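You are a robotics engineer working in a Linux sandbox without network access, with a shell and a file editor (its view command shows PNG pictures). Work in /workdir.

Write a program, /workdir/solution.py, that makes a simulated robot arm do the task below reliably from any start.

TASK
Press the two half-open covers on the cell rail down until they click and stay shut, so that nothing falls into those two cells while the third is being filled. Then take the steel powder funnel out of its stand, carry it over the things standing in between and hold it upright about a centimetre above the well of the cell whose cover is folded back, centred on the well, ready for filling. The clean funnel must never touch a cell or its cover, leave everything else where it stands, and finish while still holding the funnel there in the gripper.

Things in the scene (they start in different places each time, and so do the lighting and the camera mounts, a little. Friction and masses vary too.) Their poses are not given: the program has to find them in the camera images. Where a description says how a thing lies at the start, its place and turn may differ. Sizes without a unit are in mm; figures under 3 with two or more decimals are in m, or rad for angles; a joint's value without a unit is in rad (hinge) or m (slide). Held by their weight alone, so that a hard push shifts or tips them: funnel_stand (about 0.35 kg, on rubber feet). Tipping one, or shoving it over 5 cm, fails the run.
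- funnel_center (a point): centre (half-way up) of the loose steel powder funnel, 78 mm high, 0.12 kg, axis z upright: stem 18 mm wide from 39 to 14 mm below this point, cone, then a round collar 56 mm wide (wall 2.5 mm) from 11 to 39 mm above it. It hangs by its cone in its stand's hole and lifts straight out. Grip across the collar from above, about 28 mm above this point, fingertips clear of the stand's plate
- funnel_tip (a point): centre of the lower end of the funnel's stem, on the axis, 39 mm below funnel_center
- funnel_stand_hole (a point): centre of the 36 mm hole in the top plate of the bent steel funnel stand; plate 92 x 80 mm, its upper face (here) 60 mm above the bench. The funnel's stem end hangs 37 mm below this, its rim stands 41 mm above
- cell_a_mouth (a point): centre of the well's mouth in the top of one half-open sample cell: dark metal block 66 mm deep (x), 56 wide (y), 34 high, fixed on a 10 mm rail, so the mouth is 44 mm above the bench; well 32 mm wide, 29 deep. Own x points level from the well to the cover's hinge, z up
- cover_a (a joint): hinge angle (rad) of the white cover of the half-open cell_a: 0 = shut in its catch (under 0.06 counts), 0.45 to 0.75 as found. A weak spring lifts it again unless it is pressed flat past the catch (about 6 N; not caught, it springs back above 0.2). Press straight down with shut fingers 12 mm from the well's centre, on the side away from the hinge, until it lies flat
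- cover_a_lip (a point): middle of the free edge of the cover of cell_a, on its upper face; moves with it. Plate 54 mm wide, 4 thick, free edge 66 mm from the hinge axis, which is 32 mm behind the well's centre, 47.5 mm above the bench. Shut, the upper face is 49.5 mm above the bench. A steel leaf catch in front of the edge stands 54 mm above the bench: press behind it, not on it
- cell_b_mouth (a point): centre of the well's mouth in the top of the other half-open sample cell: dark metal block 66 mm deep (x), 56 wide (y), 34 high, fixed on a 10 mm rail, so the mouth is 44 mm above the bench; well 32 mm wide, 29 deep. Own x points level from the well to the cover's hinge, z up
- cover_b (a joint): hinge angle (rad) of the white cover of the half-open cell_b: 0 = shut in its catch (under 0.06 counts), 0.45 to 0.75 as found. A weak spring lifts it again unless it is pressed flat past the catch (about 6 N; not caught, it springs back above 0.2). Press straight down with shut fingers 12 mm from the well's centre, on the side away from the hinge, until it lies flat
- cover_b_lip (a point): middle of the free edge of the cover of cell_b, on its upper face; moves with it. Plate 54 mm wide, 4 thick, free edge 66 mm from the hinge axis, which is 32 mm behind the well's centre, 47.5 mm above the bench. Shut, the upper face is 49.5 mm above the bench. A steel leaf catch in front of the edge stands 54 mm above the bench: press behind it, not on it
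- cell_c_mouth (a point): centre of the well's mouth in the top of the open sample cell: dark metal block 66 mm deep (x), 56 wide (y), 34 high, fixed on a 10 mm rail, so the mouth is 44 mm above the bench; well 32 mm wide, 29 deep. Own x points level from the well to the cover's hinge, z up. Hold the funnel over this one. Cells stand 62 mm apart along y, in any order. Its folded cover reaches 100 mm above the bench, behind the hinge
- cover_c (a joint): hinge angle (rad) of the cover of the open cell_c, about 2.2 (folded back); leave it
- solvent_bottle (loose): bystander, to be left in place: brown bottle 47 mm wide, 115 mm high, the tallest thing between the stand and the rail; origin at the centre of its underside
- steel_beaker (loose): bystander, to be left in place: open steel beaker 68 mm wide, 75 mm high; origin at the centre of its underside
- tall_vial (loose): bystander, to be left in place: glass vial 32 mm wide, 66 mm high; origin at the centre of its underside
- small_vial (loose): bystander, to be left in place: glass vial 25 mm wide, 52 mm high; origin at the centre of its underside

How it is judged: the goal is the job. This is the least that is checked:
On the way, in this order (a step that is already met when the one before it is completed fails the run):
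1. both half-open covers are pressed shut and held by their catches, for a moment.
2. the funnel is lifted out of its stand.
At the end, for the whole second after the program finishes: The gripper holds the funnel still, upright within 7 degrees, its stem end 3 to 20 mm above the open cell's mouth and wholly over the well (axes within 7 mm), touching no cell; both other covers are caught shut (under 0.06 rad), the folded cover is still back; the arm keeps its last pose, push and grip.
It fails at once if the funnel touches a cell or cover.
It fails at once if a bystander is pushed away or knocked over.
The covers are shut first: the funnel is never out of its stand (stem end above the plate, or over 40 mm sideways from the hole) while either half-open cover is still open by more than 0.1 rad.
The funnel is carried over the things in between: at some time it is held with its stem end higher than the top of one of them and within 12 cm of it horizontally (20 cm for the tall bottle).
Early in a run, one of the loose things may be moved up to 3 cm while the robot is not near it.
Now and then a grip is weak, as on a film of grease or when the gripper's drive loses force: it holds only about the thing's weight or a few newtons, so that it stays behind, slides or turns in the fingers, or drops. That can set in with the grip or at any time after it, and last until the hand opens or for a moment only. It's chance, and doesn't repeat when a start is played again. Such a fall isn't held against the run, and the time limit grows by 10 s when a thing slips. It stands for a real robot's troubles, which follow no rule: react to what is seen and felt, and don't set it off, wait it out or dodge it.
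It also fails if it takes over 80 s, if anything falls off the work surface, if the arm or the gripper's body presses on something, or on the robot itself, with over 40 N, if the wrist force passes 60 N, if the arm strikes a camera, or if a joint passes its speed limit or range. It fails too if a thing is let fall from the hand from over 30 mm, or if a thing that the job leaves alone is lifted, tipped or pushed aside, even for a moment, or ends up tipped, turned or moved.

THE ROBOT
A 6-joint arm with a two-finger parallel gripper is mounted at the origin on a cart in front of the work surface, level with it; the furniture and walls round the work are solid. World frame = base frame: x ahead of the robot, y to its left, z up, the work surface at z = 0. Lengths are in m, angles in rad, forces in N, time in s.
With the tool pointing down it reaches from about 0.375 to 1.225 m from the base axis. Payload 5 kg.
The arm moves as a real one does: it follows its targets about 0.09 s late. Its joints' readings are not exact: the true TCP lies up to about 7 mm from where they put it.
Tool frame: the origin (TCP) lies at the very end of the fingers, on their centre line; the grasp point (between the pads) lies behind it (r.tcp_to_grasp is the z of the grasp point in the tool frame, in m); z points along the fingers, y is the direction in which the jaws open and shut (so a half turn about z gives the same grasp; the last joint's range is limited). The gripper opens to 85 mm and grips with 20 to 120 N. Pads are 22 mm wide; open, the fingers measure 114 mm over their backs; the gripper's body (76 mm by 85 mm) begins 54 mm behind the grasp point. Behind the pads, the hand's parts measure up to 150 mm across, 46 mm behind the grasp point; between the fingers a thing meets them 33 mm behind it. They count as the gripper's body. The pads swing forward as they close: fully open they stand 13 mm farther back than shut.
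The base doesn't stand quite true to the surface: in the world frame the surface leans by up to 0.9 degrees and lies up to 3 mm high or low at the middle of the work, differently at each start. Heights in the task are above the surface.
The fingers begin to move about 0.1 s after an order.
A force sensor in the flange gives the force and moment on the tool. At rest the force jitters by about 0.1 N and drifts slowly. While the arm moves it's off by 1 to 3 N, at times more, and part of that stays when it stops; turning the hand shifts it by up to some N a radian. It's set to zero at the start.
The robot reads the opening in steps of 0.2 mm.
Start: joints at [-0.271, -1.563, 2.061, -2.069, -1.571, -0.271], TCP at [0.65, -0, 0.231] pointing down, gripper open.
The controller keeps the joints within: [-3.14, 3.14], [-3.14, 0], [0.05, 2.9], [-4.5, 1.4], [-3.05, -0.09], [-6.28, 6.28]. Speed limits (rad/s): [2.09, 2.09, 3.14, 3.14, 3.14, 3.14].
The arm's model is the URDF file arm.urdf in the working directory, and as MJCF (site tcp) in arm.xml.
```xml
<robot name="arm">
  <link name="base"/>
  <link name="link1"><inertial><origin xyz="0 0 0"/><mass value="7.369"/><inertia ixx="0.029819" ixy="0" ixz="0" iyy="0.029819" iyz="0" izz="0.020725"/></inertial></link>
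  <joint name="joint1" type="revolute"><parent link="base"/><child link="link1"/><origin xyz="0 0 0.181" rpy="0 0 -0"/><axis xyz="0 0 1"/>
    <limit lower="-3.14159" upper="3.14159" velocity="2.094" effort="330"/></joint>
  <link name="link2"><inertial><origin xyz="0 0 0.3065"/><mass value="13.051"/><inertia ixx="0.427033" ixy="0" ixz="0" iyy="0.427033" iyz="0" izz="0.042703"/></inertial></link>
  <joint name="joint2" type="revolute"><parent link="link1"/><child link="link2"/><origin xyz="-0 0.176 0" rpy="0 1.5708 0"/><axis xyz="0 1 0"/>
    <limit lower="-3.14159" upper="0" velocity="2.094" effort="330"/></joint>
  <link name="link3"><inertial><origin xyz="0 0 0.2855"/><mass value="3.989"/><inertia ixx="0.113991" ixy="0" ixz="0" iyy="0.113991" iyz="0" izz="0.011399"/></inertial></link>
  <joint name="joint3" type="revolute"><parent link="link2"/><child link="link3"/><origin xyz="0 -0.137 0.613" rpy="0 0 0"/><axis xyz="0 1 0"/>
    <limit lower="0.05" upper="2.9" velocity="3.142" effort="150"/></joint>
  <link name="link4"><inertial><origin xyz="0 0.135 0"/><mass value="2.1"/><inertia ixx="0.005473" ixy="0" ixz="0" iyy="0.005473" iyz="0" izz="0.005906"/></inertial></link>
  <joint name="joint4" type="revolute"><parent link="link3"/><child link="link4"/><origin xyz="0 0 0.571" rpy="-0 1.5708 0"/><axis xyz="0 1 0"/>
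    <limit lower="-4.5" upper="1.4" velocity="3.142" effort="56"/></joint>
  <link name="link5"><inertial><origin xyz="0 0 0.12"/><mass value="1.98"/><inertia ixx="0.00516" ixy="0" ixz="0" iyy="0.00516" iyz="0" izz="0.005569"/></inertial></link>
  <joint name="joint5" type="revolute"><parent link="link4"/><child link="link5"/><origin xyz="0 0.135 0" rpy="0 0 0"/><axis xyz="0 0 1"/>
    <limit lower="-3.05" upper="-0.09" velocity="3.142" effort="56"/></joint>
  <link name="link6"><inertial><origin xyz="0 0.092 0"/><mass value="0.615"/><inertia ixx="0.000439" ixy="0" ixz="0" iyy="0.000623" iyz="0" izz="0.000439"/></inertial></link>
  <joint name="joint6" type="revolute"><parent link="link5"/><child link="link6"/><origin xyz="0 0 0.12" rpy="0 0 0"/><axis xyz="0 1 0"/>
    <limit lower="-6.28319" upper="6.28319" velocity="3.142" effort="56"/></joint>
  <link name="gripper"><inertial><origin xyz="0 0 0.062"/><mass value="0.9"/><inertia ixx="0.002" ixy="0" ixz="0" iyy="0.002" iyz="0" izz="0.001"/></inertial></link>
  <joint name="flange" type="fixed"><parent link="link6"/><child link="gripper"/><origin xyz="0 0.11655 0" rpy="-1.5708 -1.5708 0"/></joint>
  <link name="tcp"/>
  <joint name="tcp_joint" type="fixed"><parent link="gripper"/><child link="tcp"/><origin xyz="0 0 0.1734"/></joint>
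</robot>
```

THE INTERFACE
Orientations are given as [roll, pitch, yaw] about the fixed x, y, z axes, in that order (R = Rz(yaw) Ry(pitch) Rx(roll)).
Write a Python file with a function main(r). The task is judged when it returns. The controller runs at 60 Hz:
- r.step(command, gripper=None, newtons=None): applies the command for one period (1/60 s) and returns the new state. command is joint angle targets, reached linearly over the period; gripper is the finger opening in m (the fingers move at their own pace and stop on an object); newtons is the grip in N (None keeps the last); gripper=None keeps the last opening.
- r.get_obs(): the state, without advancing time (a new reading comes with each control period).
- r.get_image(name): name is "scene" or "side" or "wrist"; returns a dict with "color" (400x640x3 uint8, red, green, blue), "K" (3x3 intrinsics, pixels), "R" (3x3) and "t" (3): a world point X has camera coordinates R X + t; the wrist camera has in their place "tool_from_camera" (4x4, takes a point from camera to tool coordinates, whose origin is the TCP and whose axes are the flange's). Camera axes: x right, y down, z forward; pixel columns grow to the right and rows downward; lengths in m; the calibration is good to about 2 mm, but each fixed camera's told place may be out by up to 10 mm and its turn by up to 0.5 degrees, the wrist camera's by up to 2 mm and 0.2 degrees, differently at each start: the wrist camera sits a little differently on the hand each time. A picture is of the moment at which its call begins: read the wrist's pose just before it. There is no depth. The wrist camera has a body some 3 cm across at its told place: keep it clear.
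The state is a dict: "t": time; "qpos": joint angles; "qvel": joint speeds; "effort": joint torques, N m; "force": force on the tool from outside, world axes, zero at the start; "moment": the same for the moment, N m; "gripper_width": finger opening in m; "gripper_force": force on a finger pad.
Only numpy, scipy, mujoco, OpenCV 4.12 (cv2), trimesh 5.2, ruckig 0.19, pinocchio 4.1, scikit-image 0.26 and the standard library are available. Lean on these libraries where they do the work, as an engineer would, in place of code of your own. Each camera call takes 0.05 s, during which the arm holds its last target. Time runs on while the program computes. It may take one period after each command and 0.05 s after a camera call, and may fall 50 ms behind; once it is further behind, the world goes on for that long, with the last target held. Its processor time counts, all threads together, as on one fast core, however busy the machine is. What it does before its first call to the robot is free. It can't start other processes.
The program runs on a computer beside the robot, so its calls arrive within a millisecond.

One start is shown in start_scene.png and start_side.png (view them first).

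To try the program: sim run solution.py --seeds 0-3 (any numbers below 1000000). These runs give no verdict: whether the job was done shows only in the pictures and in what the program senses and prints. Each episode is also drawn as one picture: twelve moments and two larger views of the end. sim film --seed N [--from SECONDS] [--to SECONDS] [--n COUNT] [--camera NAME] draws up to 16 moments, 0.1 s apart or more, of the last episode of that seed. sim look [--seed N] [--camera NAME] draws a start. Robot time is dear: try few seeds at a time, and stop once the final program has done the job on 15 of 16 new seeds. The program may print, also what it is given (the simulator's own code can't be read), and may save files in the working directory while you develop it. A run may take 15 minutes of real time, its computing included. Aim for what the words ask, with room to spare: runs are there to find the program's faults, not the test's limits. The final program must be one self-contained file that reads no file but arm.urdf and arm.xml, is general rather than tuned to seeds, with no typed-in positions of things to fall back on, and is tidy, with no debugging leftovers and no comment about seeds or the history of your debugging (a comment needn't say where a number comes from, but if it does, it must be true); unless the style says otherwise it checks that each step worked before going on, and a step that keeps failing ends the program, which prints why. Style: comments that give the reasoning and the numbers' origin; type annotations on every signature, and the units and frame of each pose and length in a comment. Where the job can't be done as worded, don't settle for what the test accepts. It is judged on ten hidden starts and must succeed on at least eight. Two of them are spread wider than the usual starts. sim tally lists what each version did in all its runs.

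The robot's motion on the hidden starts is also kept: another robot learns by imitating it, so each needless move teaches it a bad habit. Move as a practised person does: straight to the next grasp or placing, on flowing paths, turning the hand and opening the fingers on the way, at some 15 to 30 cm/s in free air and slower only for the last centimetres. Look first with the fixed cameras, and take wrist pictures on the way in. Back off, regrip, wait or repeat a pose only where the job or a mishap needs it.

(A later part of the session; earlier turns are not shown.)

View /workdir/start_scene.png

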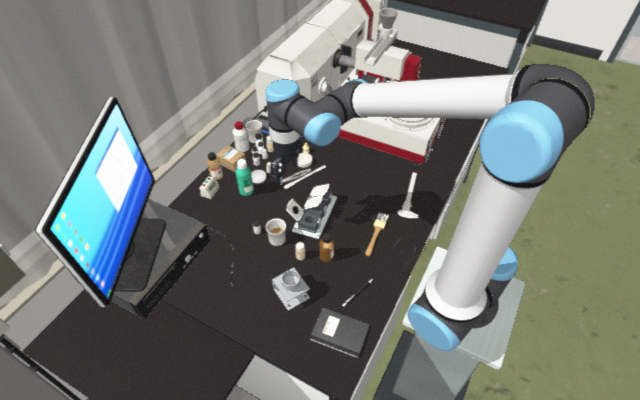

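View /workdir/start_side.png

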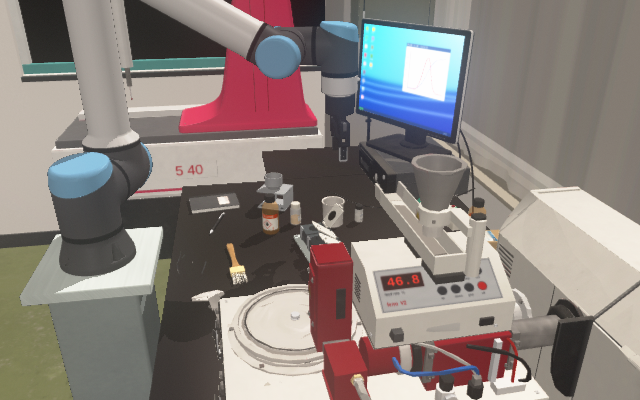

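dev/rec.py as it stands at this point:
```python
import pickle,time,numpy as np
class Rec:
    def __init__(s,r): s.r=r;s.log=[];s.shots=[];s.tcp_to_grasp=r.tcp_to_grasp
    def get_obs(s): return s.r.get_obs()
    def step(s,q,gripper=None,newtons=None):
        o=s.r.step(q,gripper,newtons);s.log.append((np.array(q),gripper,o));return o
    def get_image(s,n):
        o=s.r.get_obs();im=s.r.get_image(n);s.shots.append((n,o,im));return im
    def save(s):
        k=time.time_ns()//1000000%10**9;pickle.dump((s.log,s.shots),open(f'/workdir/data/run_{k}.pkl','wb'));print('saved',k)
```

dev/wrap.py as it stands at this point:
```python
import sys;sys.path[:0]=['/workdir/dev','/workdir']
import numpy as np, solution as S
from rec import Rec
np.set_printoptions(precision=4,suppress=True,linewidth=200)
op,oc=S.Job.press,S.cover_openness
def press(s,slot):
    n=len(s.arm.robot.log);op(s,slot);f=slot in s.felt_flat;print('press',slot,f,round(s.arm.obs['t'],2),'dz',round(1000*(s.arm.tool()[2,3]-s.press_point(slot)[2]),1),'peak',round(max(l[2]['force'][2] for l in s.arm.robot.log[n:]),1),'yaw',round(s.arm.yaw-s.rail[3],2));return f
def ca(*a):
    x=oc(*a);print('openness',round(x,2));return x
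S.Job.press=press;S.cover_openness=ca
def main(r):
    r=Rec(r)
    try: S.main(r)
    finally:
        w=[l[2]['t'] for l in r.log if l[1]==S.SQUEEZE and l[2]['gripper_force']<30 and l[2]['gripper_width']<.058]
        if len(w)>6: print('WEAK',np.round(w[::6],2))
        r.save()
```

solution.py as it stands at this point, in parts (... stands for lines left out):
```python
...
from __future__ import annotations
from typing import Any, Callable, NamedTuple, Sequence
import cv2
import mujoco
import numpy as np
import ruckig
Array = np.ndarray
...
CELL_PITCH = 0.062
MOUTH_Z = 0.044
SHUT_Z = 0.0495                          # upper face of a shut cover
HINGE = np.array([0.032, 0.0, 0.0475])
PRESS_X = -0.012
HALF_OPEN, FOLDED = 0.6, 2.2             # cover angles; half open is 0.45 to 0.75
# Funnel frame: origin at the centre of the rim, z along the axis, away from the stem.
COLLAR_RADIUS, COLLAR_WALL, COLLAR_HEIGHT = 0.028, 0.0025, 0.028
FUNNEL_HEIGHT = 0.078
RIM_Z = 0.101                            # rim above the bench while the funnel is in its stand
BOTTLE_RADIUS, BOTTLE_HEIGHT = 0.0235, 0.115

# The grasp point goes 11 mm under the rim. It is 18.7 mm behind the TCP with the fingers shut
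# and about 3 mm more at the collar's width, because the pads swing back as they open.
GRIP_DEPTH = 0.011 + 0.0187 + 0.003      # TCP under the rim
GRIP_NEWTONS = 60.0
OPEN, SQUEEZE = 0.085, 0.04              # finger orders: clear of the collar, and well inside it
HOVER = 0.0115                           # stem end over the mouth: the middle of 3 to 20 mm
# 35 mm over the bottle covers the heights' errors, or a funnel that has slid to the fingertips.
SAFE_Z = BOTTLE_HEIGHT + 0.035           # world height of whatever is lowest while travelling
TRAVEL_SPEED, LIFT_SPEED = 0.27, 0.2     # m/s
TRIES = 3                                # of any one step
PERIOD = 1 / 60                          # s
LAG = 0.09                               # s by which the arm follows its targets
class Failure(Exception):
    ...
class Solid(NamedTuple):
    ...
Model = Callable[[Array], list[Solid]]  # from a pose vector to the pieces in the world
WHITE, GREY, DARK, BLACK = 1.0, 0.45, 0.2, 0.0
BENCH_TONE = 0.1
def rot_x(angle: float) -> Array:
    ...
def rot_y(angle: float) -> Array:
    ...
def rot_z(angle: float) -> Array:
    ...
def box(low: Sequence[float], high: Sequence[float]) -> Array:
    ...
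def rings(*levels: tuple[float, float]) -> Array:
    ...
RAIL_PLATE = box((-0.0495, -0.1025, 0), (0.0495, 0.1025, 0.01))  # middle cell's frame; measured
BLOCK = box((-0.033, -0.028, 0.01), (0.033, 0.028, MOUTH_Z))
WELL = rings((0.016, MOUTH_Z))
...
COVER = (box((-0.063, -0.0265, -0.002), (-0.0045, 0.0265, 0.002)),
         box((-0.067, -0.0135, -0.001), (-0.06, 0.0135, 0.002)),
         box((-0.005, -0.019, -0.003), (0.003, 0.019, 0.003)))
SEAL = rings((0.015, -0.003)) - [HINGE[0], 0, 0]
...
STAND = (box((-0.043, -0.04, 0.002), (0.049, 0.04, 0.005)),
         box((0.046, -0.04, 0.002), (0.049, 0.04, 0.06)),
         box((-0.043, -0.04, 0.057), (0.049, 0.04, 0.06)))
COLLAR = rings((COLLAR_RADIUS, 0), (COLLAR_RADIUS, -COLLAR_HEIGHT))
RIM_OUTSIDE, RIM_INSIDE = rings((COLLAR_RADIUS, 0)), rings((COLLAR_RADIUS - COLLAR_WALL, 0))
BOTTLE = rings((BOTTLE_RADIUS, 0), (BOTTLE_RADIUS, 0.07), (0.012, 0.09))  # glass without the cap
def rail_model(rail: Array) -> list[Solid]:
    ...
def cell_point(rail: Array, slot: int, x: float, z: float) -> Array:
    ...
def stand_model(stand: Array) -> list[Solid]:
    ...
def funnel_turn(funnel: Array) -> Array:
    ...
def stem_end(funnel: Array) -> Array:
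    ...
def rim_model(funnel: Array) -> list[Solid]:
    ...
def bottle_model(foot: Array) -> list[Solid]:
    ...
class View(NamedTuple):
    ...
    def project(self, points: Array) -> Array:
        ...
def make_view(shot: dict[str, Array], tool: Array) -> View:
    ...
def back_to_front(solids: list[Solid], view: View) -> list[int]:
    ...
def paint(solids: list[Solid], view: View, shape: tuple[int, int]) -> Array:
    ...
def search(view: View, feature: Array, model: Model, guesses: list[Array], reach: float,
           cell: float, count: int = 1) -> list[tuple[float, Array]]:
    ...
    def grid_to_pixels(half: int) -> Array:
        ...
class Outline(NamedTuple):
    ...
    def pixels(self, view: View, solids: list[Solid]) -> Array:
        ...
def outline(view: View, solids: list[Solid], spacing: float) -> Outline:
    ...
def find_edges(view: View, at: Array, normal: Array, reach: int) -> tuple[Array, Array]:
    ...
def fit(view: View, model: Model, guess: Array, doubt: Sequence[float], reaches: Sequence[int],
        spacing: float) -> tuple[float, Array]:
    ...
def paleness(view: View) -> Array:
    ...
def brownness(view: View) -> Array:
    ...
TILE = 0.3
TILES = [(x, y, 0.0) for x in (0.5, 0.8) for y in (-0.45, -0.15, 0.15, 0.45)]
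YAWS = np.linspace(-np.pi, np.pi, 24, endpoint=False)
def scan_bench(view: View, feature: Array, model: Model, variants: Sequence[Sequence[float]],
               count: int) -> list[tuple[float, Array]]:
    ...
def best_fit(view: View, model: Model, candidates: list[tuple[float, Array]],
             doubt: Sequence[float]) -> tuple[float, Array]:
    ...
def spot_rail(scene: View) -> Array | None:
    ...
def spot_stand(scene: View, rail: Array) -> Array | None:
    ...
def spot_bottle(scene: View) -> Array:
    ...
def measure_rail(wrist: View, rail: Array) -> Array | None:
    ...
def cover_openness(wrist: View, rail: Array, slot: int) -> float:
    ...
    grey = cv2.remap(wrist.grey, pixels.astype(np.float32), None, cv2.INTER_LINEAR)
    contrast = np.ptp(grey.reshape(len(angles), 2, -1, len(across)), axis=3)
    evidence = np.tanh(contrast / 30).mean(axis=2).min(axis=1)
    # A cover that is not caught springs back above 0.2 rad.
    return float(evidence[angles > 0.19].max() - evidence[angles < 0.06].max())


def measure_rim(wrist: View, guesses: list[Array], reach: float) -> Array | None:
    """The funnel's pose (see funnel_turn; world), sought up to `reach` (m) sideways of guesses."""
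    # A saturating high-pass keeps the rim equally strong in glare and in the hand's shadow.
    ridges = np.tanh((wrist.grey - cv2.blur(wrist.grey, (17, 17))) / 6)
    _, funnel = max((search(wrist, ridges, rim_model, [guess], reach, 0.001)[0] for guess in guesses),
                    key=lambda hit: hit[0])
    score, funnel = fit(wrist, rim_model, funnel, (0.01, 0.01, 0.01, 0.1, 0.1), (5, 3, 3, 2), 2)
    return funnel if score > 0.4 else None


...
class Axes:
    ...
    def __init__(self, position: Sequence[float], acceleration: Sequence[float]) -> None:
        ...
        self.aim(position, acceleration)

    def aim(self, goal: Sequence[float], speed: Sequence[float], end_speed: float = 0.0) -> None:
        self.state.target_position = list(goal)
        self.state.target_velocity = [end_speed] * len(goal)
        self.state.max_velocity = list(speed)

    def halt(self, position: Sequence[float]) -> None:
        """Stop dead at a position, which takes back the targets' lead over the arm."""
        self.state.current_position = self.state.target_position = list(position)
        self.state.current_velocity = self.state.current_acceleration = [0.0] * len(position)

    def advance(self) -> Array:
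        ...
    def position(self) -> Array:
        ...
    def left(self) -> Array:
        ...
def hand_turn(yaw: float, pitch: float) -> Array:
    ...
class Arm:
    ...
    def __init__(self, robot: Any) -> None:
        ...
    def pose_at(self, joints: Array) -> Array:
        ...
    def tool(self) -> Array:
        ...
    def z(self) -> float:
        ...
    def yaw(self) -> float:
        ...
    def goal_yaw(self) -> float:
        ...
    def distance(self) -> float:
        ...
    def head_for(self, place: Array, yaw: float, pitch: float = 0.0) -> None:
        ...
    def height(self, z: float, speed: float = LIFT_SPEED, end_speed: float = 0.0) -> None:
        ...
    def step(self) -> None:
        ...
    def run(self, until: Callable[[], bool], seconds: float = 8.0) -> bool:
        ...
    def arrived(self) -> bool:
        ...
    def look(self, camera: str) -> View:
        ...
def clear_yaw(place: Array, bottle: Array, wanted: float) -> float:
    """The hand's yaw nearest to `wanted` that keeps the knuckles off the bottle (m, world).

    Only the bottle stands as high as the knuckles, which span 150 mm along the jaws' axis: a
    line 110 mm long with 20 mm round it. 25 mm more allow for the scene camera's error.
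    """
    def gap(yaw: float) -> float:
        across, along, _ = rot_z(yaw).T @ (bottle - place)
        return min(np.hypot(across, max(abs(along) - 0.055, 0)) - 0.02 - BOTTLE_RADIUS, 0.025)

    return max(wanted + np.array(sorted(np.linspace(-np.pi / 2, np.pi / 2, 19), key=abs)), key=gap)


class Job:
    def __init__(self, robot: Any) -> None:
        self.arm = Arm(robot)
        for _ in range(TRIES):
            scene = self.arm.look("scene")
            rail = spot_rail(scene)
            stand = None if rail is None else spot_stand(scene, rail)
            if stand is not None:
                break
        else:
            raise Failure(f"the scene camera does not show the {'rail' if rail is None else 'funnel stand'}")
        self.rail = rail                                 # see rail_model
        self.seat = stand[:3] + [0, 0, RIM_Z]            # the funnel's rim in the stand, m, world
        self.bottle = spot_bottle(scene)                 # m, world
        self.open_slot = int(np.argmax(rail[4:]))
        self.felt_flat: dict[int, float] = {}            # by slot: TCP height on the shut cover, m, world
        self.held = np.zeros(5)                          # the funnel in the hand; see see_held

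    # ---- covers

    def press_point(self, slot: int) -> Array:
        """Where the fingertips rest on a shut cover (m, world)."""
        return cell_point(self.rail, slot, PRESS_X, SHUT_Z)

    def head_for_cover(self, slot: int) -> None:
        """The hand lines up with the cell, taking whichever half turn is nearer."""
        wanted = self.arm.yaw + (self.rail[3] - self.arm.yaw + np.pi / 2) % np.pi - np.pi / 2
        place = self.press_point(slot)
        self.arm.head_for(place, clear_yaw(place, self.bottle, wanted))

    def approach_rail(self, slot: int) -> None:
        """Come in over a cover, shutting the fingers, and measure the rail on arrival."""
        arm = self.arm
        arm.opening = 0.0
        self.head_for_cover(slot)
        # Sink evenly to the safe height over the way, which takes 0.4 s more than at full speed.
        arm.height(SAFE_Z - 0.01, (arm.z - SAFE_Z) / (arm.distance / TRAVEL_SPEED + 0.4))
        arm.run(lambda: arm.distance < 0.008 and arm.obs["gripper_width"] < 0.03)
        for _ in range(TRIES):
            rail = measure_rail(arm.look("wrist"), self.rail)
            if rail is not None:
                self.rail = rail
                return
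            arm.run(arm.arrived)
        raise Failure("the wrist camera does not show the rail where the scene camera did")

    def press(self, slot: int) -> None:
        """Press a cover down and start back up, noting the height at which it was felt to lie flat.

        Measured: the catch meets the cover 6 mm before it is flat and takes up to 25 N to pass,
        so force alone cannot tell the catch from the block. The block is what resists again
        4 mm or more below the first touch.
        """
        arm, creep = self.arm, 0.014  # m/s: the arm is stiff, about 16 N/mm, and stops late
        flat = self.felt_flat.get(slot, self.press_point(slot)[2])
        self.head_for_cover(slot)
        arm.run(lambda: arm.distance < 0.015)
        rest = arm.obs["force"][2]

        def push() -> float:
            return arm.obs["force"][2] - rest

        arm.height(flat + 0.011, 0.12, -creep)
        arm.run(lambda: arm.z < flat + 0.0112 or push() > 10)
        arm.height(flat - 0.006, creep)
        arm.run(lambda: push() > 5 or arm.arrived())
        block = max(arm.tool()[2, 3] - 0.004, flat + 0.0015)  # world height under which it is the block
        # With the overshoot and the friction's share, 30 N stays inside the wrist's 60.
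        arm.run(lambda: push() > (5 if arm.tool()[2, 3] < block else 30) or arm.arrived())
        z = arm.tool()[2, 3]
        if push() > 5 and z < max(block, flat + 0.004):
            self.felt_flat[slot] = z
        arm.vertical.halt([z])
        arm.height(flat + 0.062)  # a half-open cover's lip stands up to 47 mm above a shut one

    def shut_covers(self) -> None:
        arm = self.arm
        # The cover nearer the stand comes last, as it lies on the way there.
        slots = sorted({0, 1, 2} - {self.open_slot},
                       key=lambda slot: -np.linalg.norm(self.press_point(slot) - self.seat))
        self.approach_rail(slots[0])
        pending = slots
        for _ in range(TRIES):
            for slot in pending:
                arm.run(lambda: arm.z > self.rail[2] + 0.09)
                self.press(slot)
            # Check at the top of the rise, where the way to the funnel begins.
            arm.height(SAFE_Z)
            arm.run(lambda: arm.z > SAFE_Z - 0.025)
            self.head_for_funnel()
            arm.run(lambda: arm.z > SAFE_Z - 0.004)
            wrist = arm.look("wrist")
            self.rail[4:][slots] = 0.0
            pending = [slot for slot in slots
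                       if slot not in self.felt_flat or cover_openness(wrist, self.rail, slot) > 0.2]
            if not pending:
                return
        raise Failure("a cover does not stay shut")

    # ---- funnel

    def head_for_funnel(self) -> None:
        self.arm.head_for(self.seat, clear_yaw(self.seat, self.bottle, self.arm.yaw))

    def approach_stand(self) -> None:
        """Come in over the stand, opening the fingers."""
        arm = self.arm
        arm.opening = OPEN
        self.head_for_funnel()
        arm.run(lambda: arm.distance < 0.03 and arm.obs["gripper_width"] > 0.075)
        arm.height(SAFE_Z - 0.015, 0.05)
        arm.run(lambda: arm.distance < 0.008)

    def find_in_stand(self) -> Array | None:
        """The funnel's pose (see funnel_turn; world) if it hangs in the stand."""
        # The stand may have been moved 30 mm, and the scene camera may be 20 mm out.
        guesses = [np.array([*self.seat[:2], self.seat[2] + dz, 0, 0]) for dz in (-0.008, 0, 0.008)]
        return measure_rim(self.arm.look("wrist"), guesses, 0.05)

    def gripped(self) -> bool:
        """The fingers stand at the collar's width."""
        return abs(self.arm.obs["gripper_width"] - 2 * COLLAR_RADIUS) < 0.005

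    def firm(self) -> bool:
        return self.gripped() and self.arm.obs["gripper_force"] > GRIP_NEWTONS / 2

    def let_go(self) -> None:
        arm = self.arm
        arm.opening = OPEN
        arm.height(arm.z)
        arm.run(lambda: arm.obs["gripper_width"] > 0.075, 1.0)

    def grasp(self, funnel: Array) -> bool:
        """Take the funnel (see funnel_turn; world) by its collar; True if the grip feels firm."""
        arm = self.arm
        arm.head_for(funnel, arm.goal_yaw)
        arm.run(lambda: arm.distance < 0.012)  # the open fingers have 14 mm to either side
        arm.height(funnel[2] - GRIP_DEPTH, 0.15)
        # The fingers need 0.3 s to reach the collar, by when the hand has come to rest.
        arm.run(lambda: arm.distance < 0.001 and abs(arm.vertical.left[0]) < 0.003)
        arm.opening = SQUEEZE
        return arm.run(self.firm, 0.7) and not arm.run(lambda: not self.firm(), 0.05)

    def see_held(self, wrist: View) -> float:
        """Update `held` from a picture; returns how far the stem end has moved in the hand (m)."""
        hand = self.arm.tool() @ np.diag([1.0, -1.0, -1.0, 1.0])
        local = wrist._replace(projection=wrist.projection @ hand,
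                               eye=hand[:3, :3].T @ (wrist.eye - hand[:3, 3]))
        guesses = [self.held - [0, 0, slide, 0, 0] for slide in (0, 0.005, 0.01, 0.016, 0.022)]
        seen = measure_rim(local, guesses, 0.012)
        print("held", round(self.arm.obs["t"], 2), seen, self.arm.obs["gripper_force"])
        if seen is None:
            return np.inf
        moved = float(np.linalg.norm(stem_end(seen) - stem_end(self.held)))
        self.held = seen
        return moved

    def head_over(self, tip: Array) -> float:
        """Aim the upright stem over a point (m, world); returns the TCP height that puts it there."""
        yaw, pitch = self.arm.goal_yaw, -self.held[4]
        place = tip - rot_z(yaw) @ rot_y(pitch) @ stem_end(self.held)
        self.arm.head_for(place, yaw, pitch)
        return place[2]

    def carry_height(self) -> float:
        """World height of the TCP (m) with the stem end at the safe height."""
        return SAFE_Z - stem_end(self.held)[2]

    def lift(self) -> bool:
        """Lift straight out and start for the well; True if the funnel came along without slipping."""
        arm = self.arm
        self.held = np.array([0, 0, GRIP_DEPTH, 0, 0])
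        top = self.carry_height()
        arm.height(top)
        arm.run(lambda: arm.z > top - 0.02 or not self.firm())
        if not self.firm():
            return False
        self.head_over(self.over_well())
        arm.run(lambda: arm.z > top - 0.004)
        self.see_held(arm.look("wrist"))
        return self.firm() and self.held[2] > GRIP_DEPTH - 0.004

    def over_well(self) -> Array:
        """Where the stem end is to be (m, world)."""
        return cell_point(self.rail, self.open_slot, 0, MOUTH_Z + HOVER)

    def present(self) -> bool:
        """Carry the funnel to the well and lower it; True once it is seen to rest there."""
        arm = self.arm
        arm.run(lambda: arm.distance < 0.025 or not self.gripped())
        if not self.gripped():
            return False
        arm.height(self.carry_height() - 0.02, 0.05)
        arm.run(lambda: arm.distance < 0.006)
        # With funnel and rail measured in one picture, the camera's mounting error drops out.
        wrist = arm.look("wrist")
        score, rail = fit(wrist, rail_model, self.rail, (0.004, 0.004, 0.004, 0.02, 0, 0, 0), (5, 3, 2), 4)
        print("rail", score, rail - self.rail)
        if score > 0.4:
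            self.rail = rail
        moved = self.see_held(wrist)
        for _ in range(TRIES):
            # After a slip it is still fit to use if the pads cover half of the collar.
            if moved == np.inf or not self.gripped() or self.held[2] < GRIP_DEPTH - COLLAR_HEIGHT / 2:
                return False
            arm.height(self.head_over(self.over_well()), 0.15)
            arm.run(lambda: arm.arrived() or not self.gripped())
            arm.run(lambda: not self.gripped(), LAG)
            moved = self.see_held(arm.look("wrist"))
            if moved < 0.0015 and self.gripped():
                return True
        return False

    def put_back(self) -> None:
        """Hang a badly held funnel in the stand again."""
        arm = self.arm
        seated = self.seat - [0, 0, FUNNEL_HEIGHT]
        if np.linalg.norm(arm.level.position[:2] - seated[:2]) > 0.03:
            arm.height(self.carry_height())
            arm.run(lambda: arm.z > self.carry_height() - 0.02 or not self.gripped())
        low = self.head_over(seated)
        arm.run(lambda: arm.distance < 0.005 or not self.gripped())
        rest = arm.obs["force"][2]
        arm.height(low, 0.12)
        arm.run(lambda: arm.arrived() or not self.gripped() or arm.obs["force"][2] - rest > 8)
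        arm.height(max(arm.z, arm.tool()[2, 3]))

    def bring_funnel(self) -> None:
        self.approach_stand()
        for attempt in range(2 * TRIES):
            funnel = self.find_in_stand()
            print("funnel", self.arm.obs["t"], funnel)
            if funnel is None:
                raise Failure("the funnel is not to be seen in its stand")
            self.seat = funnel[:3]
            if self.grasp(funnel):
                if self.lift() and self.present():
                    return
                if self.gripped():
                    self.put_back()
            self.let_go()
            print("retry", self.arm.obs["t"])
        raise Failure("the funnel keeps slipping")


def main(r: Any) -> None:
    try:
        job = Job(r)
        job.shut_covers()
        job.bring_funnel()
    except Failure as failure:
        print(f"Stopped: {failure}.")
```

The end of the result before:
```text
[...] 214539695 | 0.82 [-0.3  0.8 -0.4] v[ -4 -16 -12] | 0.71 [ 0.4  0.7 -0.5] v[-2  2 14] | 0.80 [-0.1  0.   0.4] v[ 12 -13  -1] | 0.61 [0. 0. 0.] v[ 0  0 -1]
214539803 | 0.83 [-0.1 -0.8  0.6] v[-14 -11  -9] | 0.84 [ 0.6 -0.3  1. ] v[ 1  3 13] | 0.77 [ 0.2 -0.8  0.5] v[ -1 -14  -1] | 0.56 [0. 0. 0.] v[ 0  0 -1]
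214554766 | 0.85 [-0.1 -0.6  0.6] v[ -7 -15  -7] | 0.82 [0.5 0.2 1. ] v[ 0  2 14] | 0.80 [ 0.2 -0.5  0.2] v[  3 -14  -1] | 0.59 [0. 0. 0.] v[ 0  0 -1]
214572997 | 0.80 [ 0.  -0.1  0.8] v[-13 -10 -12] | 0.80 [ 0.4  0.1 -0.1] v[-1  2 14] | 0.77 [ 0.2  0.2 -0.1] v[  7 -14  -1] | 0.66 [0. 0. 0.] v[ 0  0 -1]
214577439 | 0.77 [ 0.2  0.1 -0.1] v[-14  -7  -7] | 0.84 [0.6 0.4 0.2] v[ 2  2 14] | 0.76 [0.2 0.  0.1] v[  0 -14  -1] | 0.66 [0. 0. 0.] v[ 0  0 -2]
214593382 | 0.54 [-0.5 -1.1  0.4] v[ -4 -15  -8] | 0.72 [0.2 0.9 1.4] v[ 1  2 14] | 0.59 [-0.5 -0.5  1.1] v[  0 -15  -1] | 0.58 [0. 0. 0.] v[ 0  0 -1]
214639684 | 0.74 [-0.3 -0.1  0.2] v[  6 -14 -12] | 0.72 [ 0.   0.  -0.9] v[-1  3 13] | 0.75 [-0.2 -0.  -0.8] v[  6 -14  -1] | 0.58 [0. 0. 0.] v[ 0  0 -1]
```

```bash
cd /workdir; python - <<'E'
s=open('solution.py').read()
def rep(a,b):
    global s
    assert s.count(a)==1,(a,s.count(a)); s=s.replace(a,b)
rep('''GRIP_NEWTONS = 60.0
''','''GRIP_NEWTONS, MOST_NEWTONS = 60.0, 120.0
''')
rep('''TRIES = 3 ''','''# Pictures are taken this near the end of a move, where the hand is too slow to blur them.
NEARLY_THERE = 0.001
TRIES = 3 ''')
rep('''RIM_Z = 0.101                            # rim above the bench while the funnel is in its stand
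''','''RIM_Z, RIM_OVER_HOLE = 0.101, 0.041       # in the stand: rim above the bench, and above the hole
''')
rep('''def measure_rim(wrist: View, guesses: list[Array], reach: float) -> Array | None:
    """The funnel's pose (see funnel_turn; world), sought up to `reach` (m) sideways of guesses."""''','''def measure_rim(wrist: View, guesses: list[Array], reach: float, doubt: Sequence[float]) -> Array | None:
    """The funnel's pose (see funnel_turn), sought up to `reach` (m) sideways of the guesses."""''')
rep("funnel, (0.01, 0.01, 0.01, 0.1, 0.1), (5, 3, 3, 2), 2)","funnel, doubt, (8, 5, 3, 3, 2), 2)")
rep('''        self.state.target_position = list(goal)
''','''        self.state.control_interface = ruckig.ControlInterface.Position
        self.state.target_position = list(goal)
''')
rep('''    def halt(self''','''    def brake(self) -> None:
        """Come smoothly to rest, wherever that is."""
        self.state.control_interface = ruckig.ControlInterface.Velocity
        self.state.target_velocity = [0.0] * len(self.position)

    def halt(self''')
rep('''    @property
    def left(''','''    @property
    def still(self) -> bool:
        return bool(np.abs(self.state.current_velocity).max() < 1e-3)

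    @property
    def left(''')
rep("arm.distance < 0.008 and arm.obs","arm.distance < NEARLY_THERE and arm.obs")
rep("which takes 0.4 s more than at full speed.","which takes 0.5 s more than at full speed.")
rep("TRAVEL_SPEED + 0.4))","TRAVEL_SPEED + 0.5))")
rep('''            arm.run(lambda: arm.z > SAFE_Z - 0.025)
            self.head_for_funnel()
            arm.run(lambda: arm.z > SAFE_Z - 0.004)
            wrist = arm.look("wrist")
            self.rail[4:][slots] = 0.0
''','''            arm.run(lambda: arm.z > SAFE_Z - 0.012)
            self.head_for_stand()
            arm.run(lambda: arm.z > SAFE_Z - NEARLY_THERE)
            wrist = arm.look("wrist")
            self.rail[4:][slots] = 0.0
            self.see_rail(wrist)
''')
rep('''    def press(self''','''    def see_rail(self, wrist: View) -> None:
        """Refine the rail's place from another picture, if enough of it shows."""
        score, rail = fit(wrist, rail_model, self.rail, (0.005, 0.005, 0.005, 0.02, 0, 0, 0), (7, 4, 2), 4)
        if score > 0.4:
            self.rail = rail

    def press(self''')
s=s[:s.index("    # ---- funnel\n")]+'''    # ---- funnel

    def head_for_stand(self) -> None:
        self.arm.head_for(self.seat, clear_yaw(self.seat, self.bottle, self.arm.yaw))

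    def approach_stand(self) -> None:
        """Come in over the stand, opening the fingers and beginning to sink."""
        arm = self.arm
        arm.opening = OPEN
        arm.run(lambda: arm.distance < 0.015 and arm.obs["gripper_width"] > 0.075)
        arm.height(SAFE_Z - 0.02, 0.05)
        arm.run(lambda: arm.distance < NEARLY_THERE)

    def find_in_stand(self, may_lean: bool) -> Array:
        """The pose of the funnel in the stand (see funnel_turn; world). After a fall it may lean."""
        guesses = [np.array([*(self.seat + [0, 0, dz]), 0, 0]) for dz in (-0.008, 0, 0.008)]
        if may_lean:
            guesses += [np.array([*self.seat, lean * np.cos(way), lean * np.sin(way)])
                        for lean in (0.15, 0.3) for way in YAWS[::3]]
        for _ in range(TRIES):
            # The stand may have been moved 30 mm, and the scene camera may be 20 mm out.
            funnel = measure_rim(self.arm.look("wrist"), guesses, 0.05, (0.01, 0.01, 0.01, 0.1, 0.1))
            if funnel is not None:
                return funnel
            self.arm.run(lambda: self.arm.level.still and self.arm.vertical.still)
        raise Failure("the funnel is not to be seen in its stand")

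    def gripped(self) -> bool:
        """The fingers stand at the collar's width."""
        return abs(self.arm.obs["gripper_width"] - 2 * COLLAR_RADIUS) < 0.005

    def firm(self) -> bool:
        return self.gripped() and self.arm.obs["gripper_force"] > GRIP_NEWTONS / 2

    def carry(self, until: Callable[[], bool], seconds: float = 8.0) -> None:
        """Move on with the funnel, gripping harder if the grip weakens; stops early if it is lost."""
        def watch() -> bool:
            if not self.firm():
                self.arm.newtons = MOST_NEWTONS
            return until() or not self.gripped()

        self.arm.run(watch, seconds)

    def grasp(self, funnel: Array) -> bool:
        """Take the funnel (see funnel_turn; world) by its collar; True if the grip feels firm."""
        arm, axis = self.arm, funnel_turn(funnel)[:, 2]
        self.seat = funnel[:3] + RIM_OVER_HOLE * ([0, 0, 1] - axis)
        tcp = funnel[:3] + GRIP_UNDER_RIM * ([0, 0, 1] - axis) - [0, 0, GRIP_DEPTH]
        arm.head_for(tcp, arm.goal_yaw)
        # The open fingers have 14 mm to either side; the rest of the way is done above the rim.
        arm.run(lambda: arm.distance < 0.015)
        arm.height(tcp[2], 0.15)
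        # The fingers need 0.3 s to reach the collar, by when the hand has come to rest.
        arm.run(lambda: arm.distance < 0.001 and abs(arm.vertical.left[0]) < 0.003)
        arm.opening, arm.newtons = SQUEEZE, GRIP_NEWTONS
        # The pads centre the collar and right it along the jaws' axis; a lean about that axis stays.
        lean = np.arcsin(axis @ rot_z(arm.yaw)[:, 0])
        self.held = np.array([GRIP_UNDER_RIM * np.sin(lean), 0, GRIP_DEPTH, 0, lean])
        return arm.run(self.firm, 0.7)

    def hand(self) -> Array:
        """(4, 4), world: the frame of `held`, which is the tool's turned over so that z is up."""
        return self.arm.tool() @ np.diag([1.0, -1.0, -1.0, 1.0])

    def see_held(self, wrist: View) -> float:
        """Update `held` from a picture; returns how far the stem end has moved in the hand (m)."""
        hand = self.hand()
        from_hand = wrist._replace(projection=wrist.projection @ hand,
                                   eye=hand[:3, :3].T @ (wrist.eye - hand[:3, 3]))
        guesses = [self.held - [0, 0, slide, 0, 0] for slide in (0, 0.005, 0.01, 0.016, 0.022)]
        seen = measure_rim(from_hand, guesses, 0.012, (0.01, 0.01, 0.01, 0, 0.1))
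        if seen is None:
            return np.inf
        moved = float(np.linalg.norm(stem_end(seen) - stem_end(self.held)))
        self.held = seen
        return moved

    def deep_enough(self) -> bool:
        """The pads still cover more than half of the collar's height."""
        return self.gripped() and self.held[2] > GRIP_DEPTH - 0.012

    def head_over(self, tip: Array) -> float:
        """Aim the stem end over a point (m, world); returns the TCP height that puts it there."""
        # A lean under 2.3 degrees is hardly more than the error in seeing it, and is left.
        yaw, pitch = self.arm.goal_yaw, -self.held[4] if abs(self.held[4]) > 0.04 else 0.0
        tcp = tip - rot_z(yaw) @ rot_y(pitch) @ stem_end(self.held)
        self.arm.head_for(tcp, yaw, pitch)
        return tcp[2]

    def over_well(self) -> Array:
        """Where the stem end is to be (m, world)."""
        return cell_point(self.rail, self.open_slot, 0, MOUTH_Z + HOVER)

    def carry_height(self) -> float:
        """World height of the TCP (m) with the stem end at the safe height."""
        return SAFE_Z - stem_end(self.held)[2]

    def lift(self) -> bool:
        """Lift straight out and start for the well; False if the grip is not to be trusted."""
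        arm, top = self.arm, self.carry_height()
        self.head_over(self.seat)
        for _ in range(TRIES):
            arm.height(top)
            self.carry(lambda: arm.z > top - 0.012 or not self.firm())
            if self.firm():
                break
            # The grip gave way: stop over the stand, where a fall does least harm, and look.
            arm.vertical.brake()
            self.carry(lambda: arm.vertical.still)
            if not (self.gripped() and self.see_held(arm.look("wrist")) < np.inf
                    and self.firm() and self.deep_enough()):
                return False
        else:
            return False
        self.head_over(self.over_well())
        self.carry(lambda: arm.z > top - NEARLY_THERE)
        # If it has slid without the force having dropped, the pads are slick and will stay so.
        before = self.held[2]
        return self.see_held(arm.look("wrist")) < np.inf and self.firm() and self.held[2] > before - 0.004

    def present(self) -> bool:
        """Carry the funnel to the well and lower it; True once it is seen to rest in place there."""
        arm = self.arm
        self.carry(lambda: arm.distance < 0.015)
        arm.height(self.carry_height() - 0.02, 0.05)
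        self.carry(lambda: arm.distance < NEARLY_THERE)
        for _ in range(1 + TRIES):
            # With funnel and rail measured in one picture, the camera's mounting error drops out.
            wrist = arm.look("wrist")
            self.see_rail(wrist)
            moved = self.see_held(wrist)
            if moved == np.inf or not self.deep_enough():
                return False
            hand = self.hand()
            miss = hand[:3, :3] @ stem_end(self.held) + hand[:3, 3] - self.over_well()
            upright = (hand[:3, :3] @ funnel_turn(self.held))[2, 2] > np.cos(np.radians(3.5))
            if moved < 0.0015 and np.linalg.norm(miss) < 0.003 and upright:  # half of what is allowed
                return True
            arm.height(self.head_over(self.over_well()), 0.15)
            self.carry(arm.arrived)
            self.carry(lambda: False, 2 * LAG)
        return False

    def put_back(self) -> None:
        """Bring a badly held funnel back into the stand's hole."""
        arm = self.arm
        if np.linalg.norm(arm.level.position[:2] - self.seat[:2]) > 0.03:
            arm.height(self.carry_height())
            self.carry(lambda: arm.z > self.carry_height() - 0.012)
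        seated = self.head_over(self.seat - [0, 0, FUNNEL_HEIGHT])
        self.carry(lambda: arm.distance < 0.003)
        rest = arm.obs["force"][2]

        def landed() -> bool:
            return arm.obs["force"][2] - rest > 6

        # It may have slid further since it was seen, so the last 15 mm are felt for.
        if arm.z > seated + 0.025:
            arm.height(seated + 0.015, 0.12, -0.02)
            self.carry(lambda: arm.z < seated + 0.0152 or landed())
        arm.height(seated + 0.001, 0.02)
        self.carry(lambda: arm.arrived() or landed())
        if landed():
            arm.vertical.halt([arm.tool()[2, 3]])

    def let_go(self) -> None:
        arm = self.arm
        arm.opening = OPEN
        arm.level.brake()
        arm.vertical.brake()
        arm.run(lambda: arm.obs["gripper_width"] > 0.08 and arm.level.still and arm.vertical.still, 1.5)

    def bring_funnel(self) -> None:
        self.approach_stand()
        for attempt in range(1 + TRIES):
            if self.grasp(self.find_in_stand(may_lean=attempt > 0)):
                if self.lift() and self.present():
                    return
                if self.gripped():
                    self.put_back()
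            self.let_go()
            if np.linalg.norm(self.arm.level.position[:2] - self.seat[:2]) > 0.05:
                raise Failure("the funnel fell from the fingers away from its stand")
        raise Failure("the funnel keeps slipping")


def main(r: Any) -> None:
    try:
        job = Job(r)
        job.shut_covers()
        job.bring_funnel()
    except Failure as failure:
        print(f"Stopped: {failure}.")
'''
rep('''GRIP_DEPTH = 0.011 + 0.0187 + 0.003      # TCP under the rim
''','''GRIP_UNDER_RIM = 0.011
GRIP_DEPTH = GRIP_UNDER_RIM + 0.0187 + 0.003  # TCP under the rim
''')
rep("the funnel in the hand; see see_held","the funnel's pose in the frame `hand`")
open('solution.py','w').write(s)
E
cat > dev/wrap.py <<'E'
import sys;sys.path[:0]=['/workdir/dev','/workdir']
import numpy as np, solution as S
from rec import Rec
np.set_printoptions(precision=4,suppress=True,linewidth=200)
def spy(name,extra=lambda s:''):
    f=getattr(S.Job,name)
    def g(s,*a,**k):
        x=f(s,*a,**k);print(f"{s.arm.obs['t']:.2f}",name,'' if x is None else np.round(x,4),extra(s));return x
    setattr(S.Job,name,g)
def miss(s):
    h=s.hand();return (s.held,'miss',(1000*(h[:3,:3]@S.stem_end(s.held)+h[:3,3]-s.over_well())).round(1))
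spy('press',lambda s:{k:round(1000*float(z-s.press_point(k)[2]),1) for k,z in s.felt_flat.items()})
for n in ('find_in_stand','put_back','let_go'):spy(n)
spy('lift',lambda s:s.held);spy('present',miss)
oc=S.cover_openness
def ca(*a):
    x=oc(*a);print('openness',round(x,2),end='; ');return x
S.cover_openness=ca
def main(r):
    r=Rec(r)
    try: S.main(r)
    finally:
        w=[l[2]['t'] for l in r.log if l[1]==S.SQUEEZE and l[2]['gripper_force']<30 and l[2]['gripper_width']<.056]
        if len(w)>3: print('WEAK',np.round(w[::4],2))
        r.save()
E
cat > dev/inject.py <<'E'
# dev only: fake mishaps to exercise the recovery paths
import sys;sys.path[:0]=['/workdir/dev','/workdir']
import numpy as np, wrap, solution as S
state={'n':0}
ol,op=S.Job.lift,S.Job.present
def lift(s):
    state['n']+=1
    if state['n']==1:   # let it fall askew from 18 mm
        a=s.arm;a.height(a.z+.018,.05);a.run(a.arrived);a.head_for(s.seat+[.005,.003,0],a.yaw,.25);a.run(a.arrived);a.opening=S.OPEN;a.run(lambda:False,.5);a.head_for(s.seat,a.yaw);a.run(a.arrived);return False
    return ol(s)
def present(s):
    x=op(s);return x and state['n']>2   # pretend it slid at the well
S.Job.lift,S.Job.present=lift,present
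main=wrap.main
E
sim run dev/wrap.py --seeds 11 | grep -v drawn; sim run dev/inject.py --seeds 6-7
```

```text
seed 11: stopped at 11.22 s: the program stopped with an error, or used up its computing time (11.22 s, 0.43 s of it while the program computed)
  peaks (forces smoothed over 0.04 s; joint_speed as a share of its limit): {'wrist_N': 16.25, 'joint_speed': 0.26}
  printed:
    Traceback (most recent call last):
    numpy._core._exceptions._UFuncOutputCastingError: Cannot cast ufunc 'multiply' output from dtype('float64') to dtype('bool') with casting rule 'same_kind'
    
    During handling of the above exception, another exception occurred:
    
    Traceback (most recent call last):
      File "/workdir/dev/wrap.py", line 21, in main
        try: S.main(r)
             ~~~~~~^^^
      File "/workdir/solution.py", line 868, in main
        job.bring_funnel()
        ~~~~~~~~~~~~~~~~^^
      File "/workdir/solution.py", line 854, in bring_funnel
        if self.lift() and self.present():
           ~~~~~~~~~^^
      File "/workdir/dev/wrap.py", line 8, in g
        x=f(s,*a,**k);print(f"{s.arm.obs['t']:.2f}",name,'' if x is None else np.round(x,4),extra(s));return x
                                                                              ~~~~~~~~^^^^^
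    numpy._core._exceptions._UFuncOutputCastingError: Cannot cast ufunc 'multiply' output from dtype('float64') to dtype('bool') with casting rule 'same_kind'
    3.95 press  {0: 1.8}
    6.22 press  {0: 1.8, 1: 1.2}
    openness -0.86; openness -0.02; 9.20 find_in_stand [0.5858 0.2672 0.0956 0.0009 0.0056] 
    saved 214851951
1 run
seed 6: stopped at 12.38 s: the program stopped with an error, or used up its computing time (12.38 s, 0.33 s of it while the program computed)
  peaks (forces smoothed over 0.04 s; joint_speed as a share of its limit): {'wrist_N': 15.78, 'joint_speed': 0.26}
  printed:
    Traceback (most recent call last):
    numpy._core._exceptions._UFuncOutputCastingError: Cannot cast ufunc 'multiply' output from dtype('float64') to dtype('bool') with casting rule 'same_kind'
    
    During handling of the above exception, another exception occurred:
    
    Traceback (most recent call last):
      File "/workdir/dev/wrap.py", line 21, in main
        try: S.main(r)
             ~~~~~~^^^
      File "/workdir/solution.py", line 868, in main
        job.bring_funnel()
        ~~~~~~~~~~~~~~~~^^
      File "/workdir/solution.py", line 854, in bring_funnel
        if self.lift() and self.present():
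           ~~~~~~~~~^^
      File "/workdir/dev/inject.py", line 10, in lift
        return ol(s)
      File "/workdir/dev/wrap.py", line 8, in g
        x=f(s,*a,**k);print(f"{s.arm.obs['t']:.2f}",name,'' if x is None else np.round(x,4),extra(s));return x
                                                                              ~~~~~~~~^^^^^
    numpy._core._exceptions._UFuncOutputCastingError: Cannot cast ufunc 'multiply' output from dtype('float64') to dtype('bool') with casting rule 'same_kind'
    3.18 press  {0: -0.7}
    5.83 press  {0: -0.7, 2: -0.4}
    openness -0.81; openness -0.03; 7.43 find_in_stand [0.5047 0.1387 0.1065 0.0043 0.0019] 
    10.77 let_go  
    10.77 find_in_stand [ 0.5039  0.1381  0.1064  0.0186 -0.0061] 
    saved 214889249
seed 7: stopped at 12.72 s: the program stopped with an error, or used up its computing time (12.72 s, 0.29 s of it while the program computed)
  peaks (forces smoothed over 0.04 s; joint_speed as a share of its limit): {'wrist_N': 15.84, 'joint_speed': 0.29}
  printed:
    Traceback (most recent call last):
    numpy._core._exceptions._UFuncOutputCastingError: Cannot cast ufunc 'multiply' output from dtype('float64') to dtype('bool') with casting rule 'same_kind'
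    
    During handling of the above exception, another exception occurred:
    
    Traceback (most recent call last):
      File "/workdir/dev/wrap.py", line 21, in main
        try: S.main(r)
             ~~~~~~^^^
      File "/workdir/solution.py", line 868, in main
        job.bring_funnel()
        ~~~~~~~~~~~~~~~~^^
      File "/workdir/solution.py", line 854, in bring_funnel
        if self.lift() and self.present():
           ~~~~~~~~~^^
      File "/workdir/dev/inject.py", line 10, in lift
        return ol(s)
      File "/workdir/dev/wrap.py", line 8, in g
        x=f(s,*a,**k);print(f"{s.arm.obs['t']:.2f}",name,'' if x is None else np.round(x,4),extra(s));return x
                                                                              ~~~~~~~~^^^^^
    numpy._core._exceptions._UFuncOutputCastingError: Cannot cast ufunc 'multiply' output from dtype('float64') to dtype('bool') with casting rule 'same_kind'
    3.38 press  {1: -0.2}
    5.71 press  {1: -0.2, 2: 0.8}
    openness -0.57; openness -0.15; 7.89 find_in_stand [ 0.6162  0.2811  0.108   0.0138 -0.0113] 
    11.14 let_go  
    11.14 find_in_stand [0.6173 0.2806 0.1084 0.025  0.0309] 
    saved 214885130
seed 6 drawn, picture: /workdir/pics/film_30_6.png
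seed 7 drawn, picture: /workdir/pics/film_30_7.png
2 run
```

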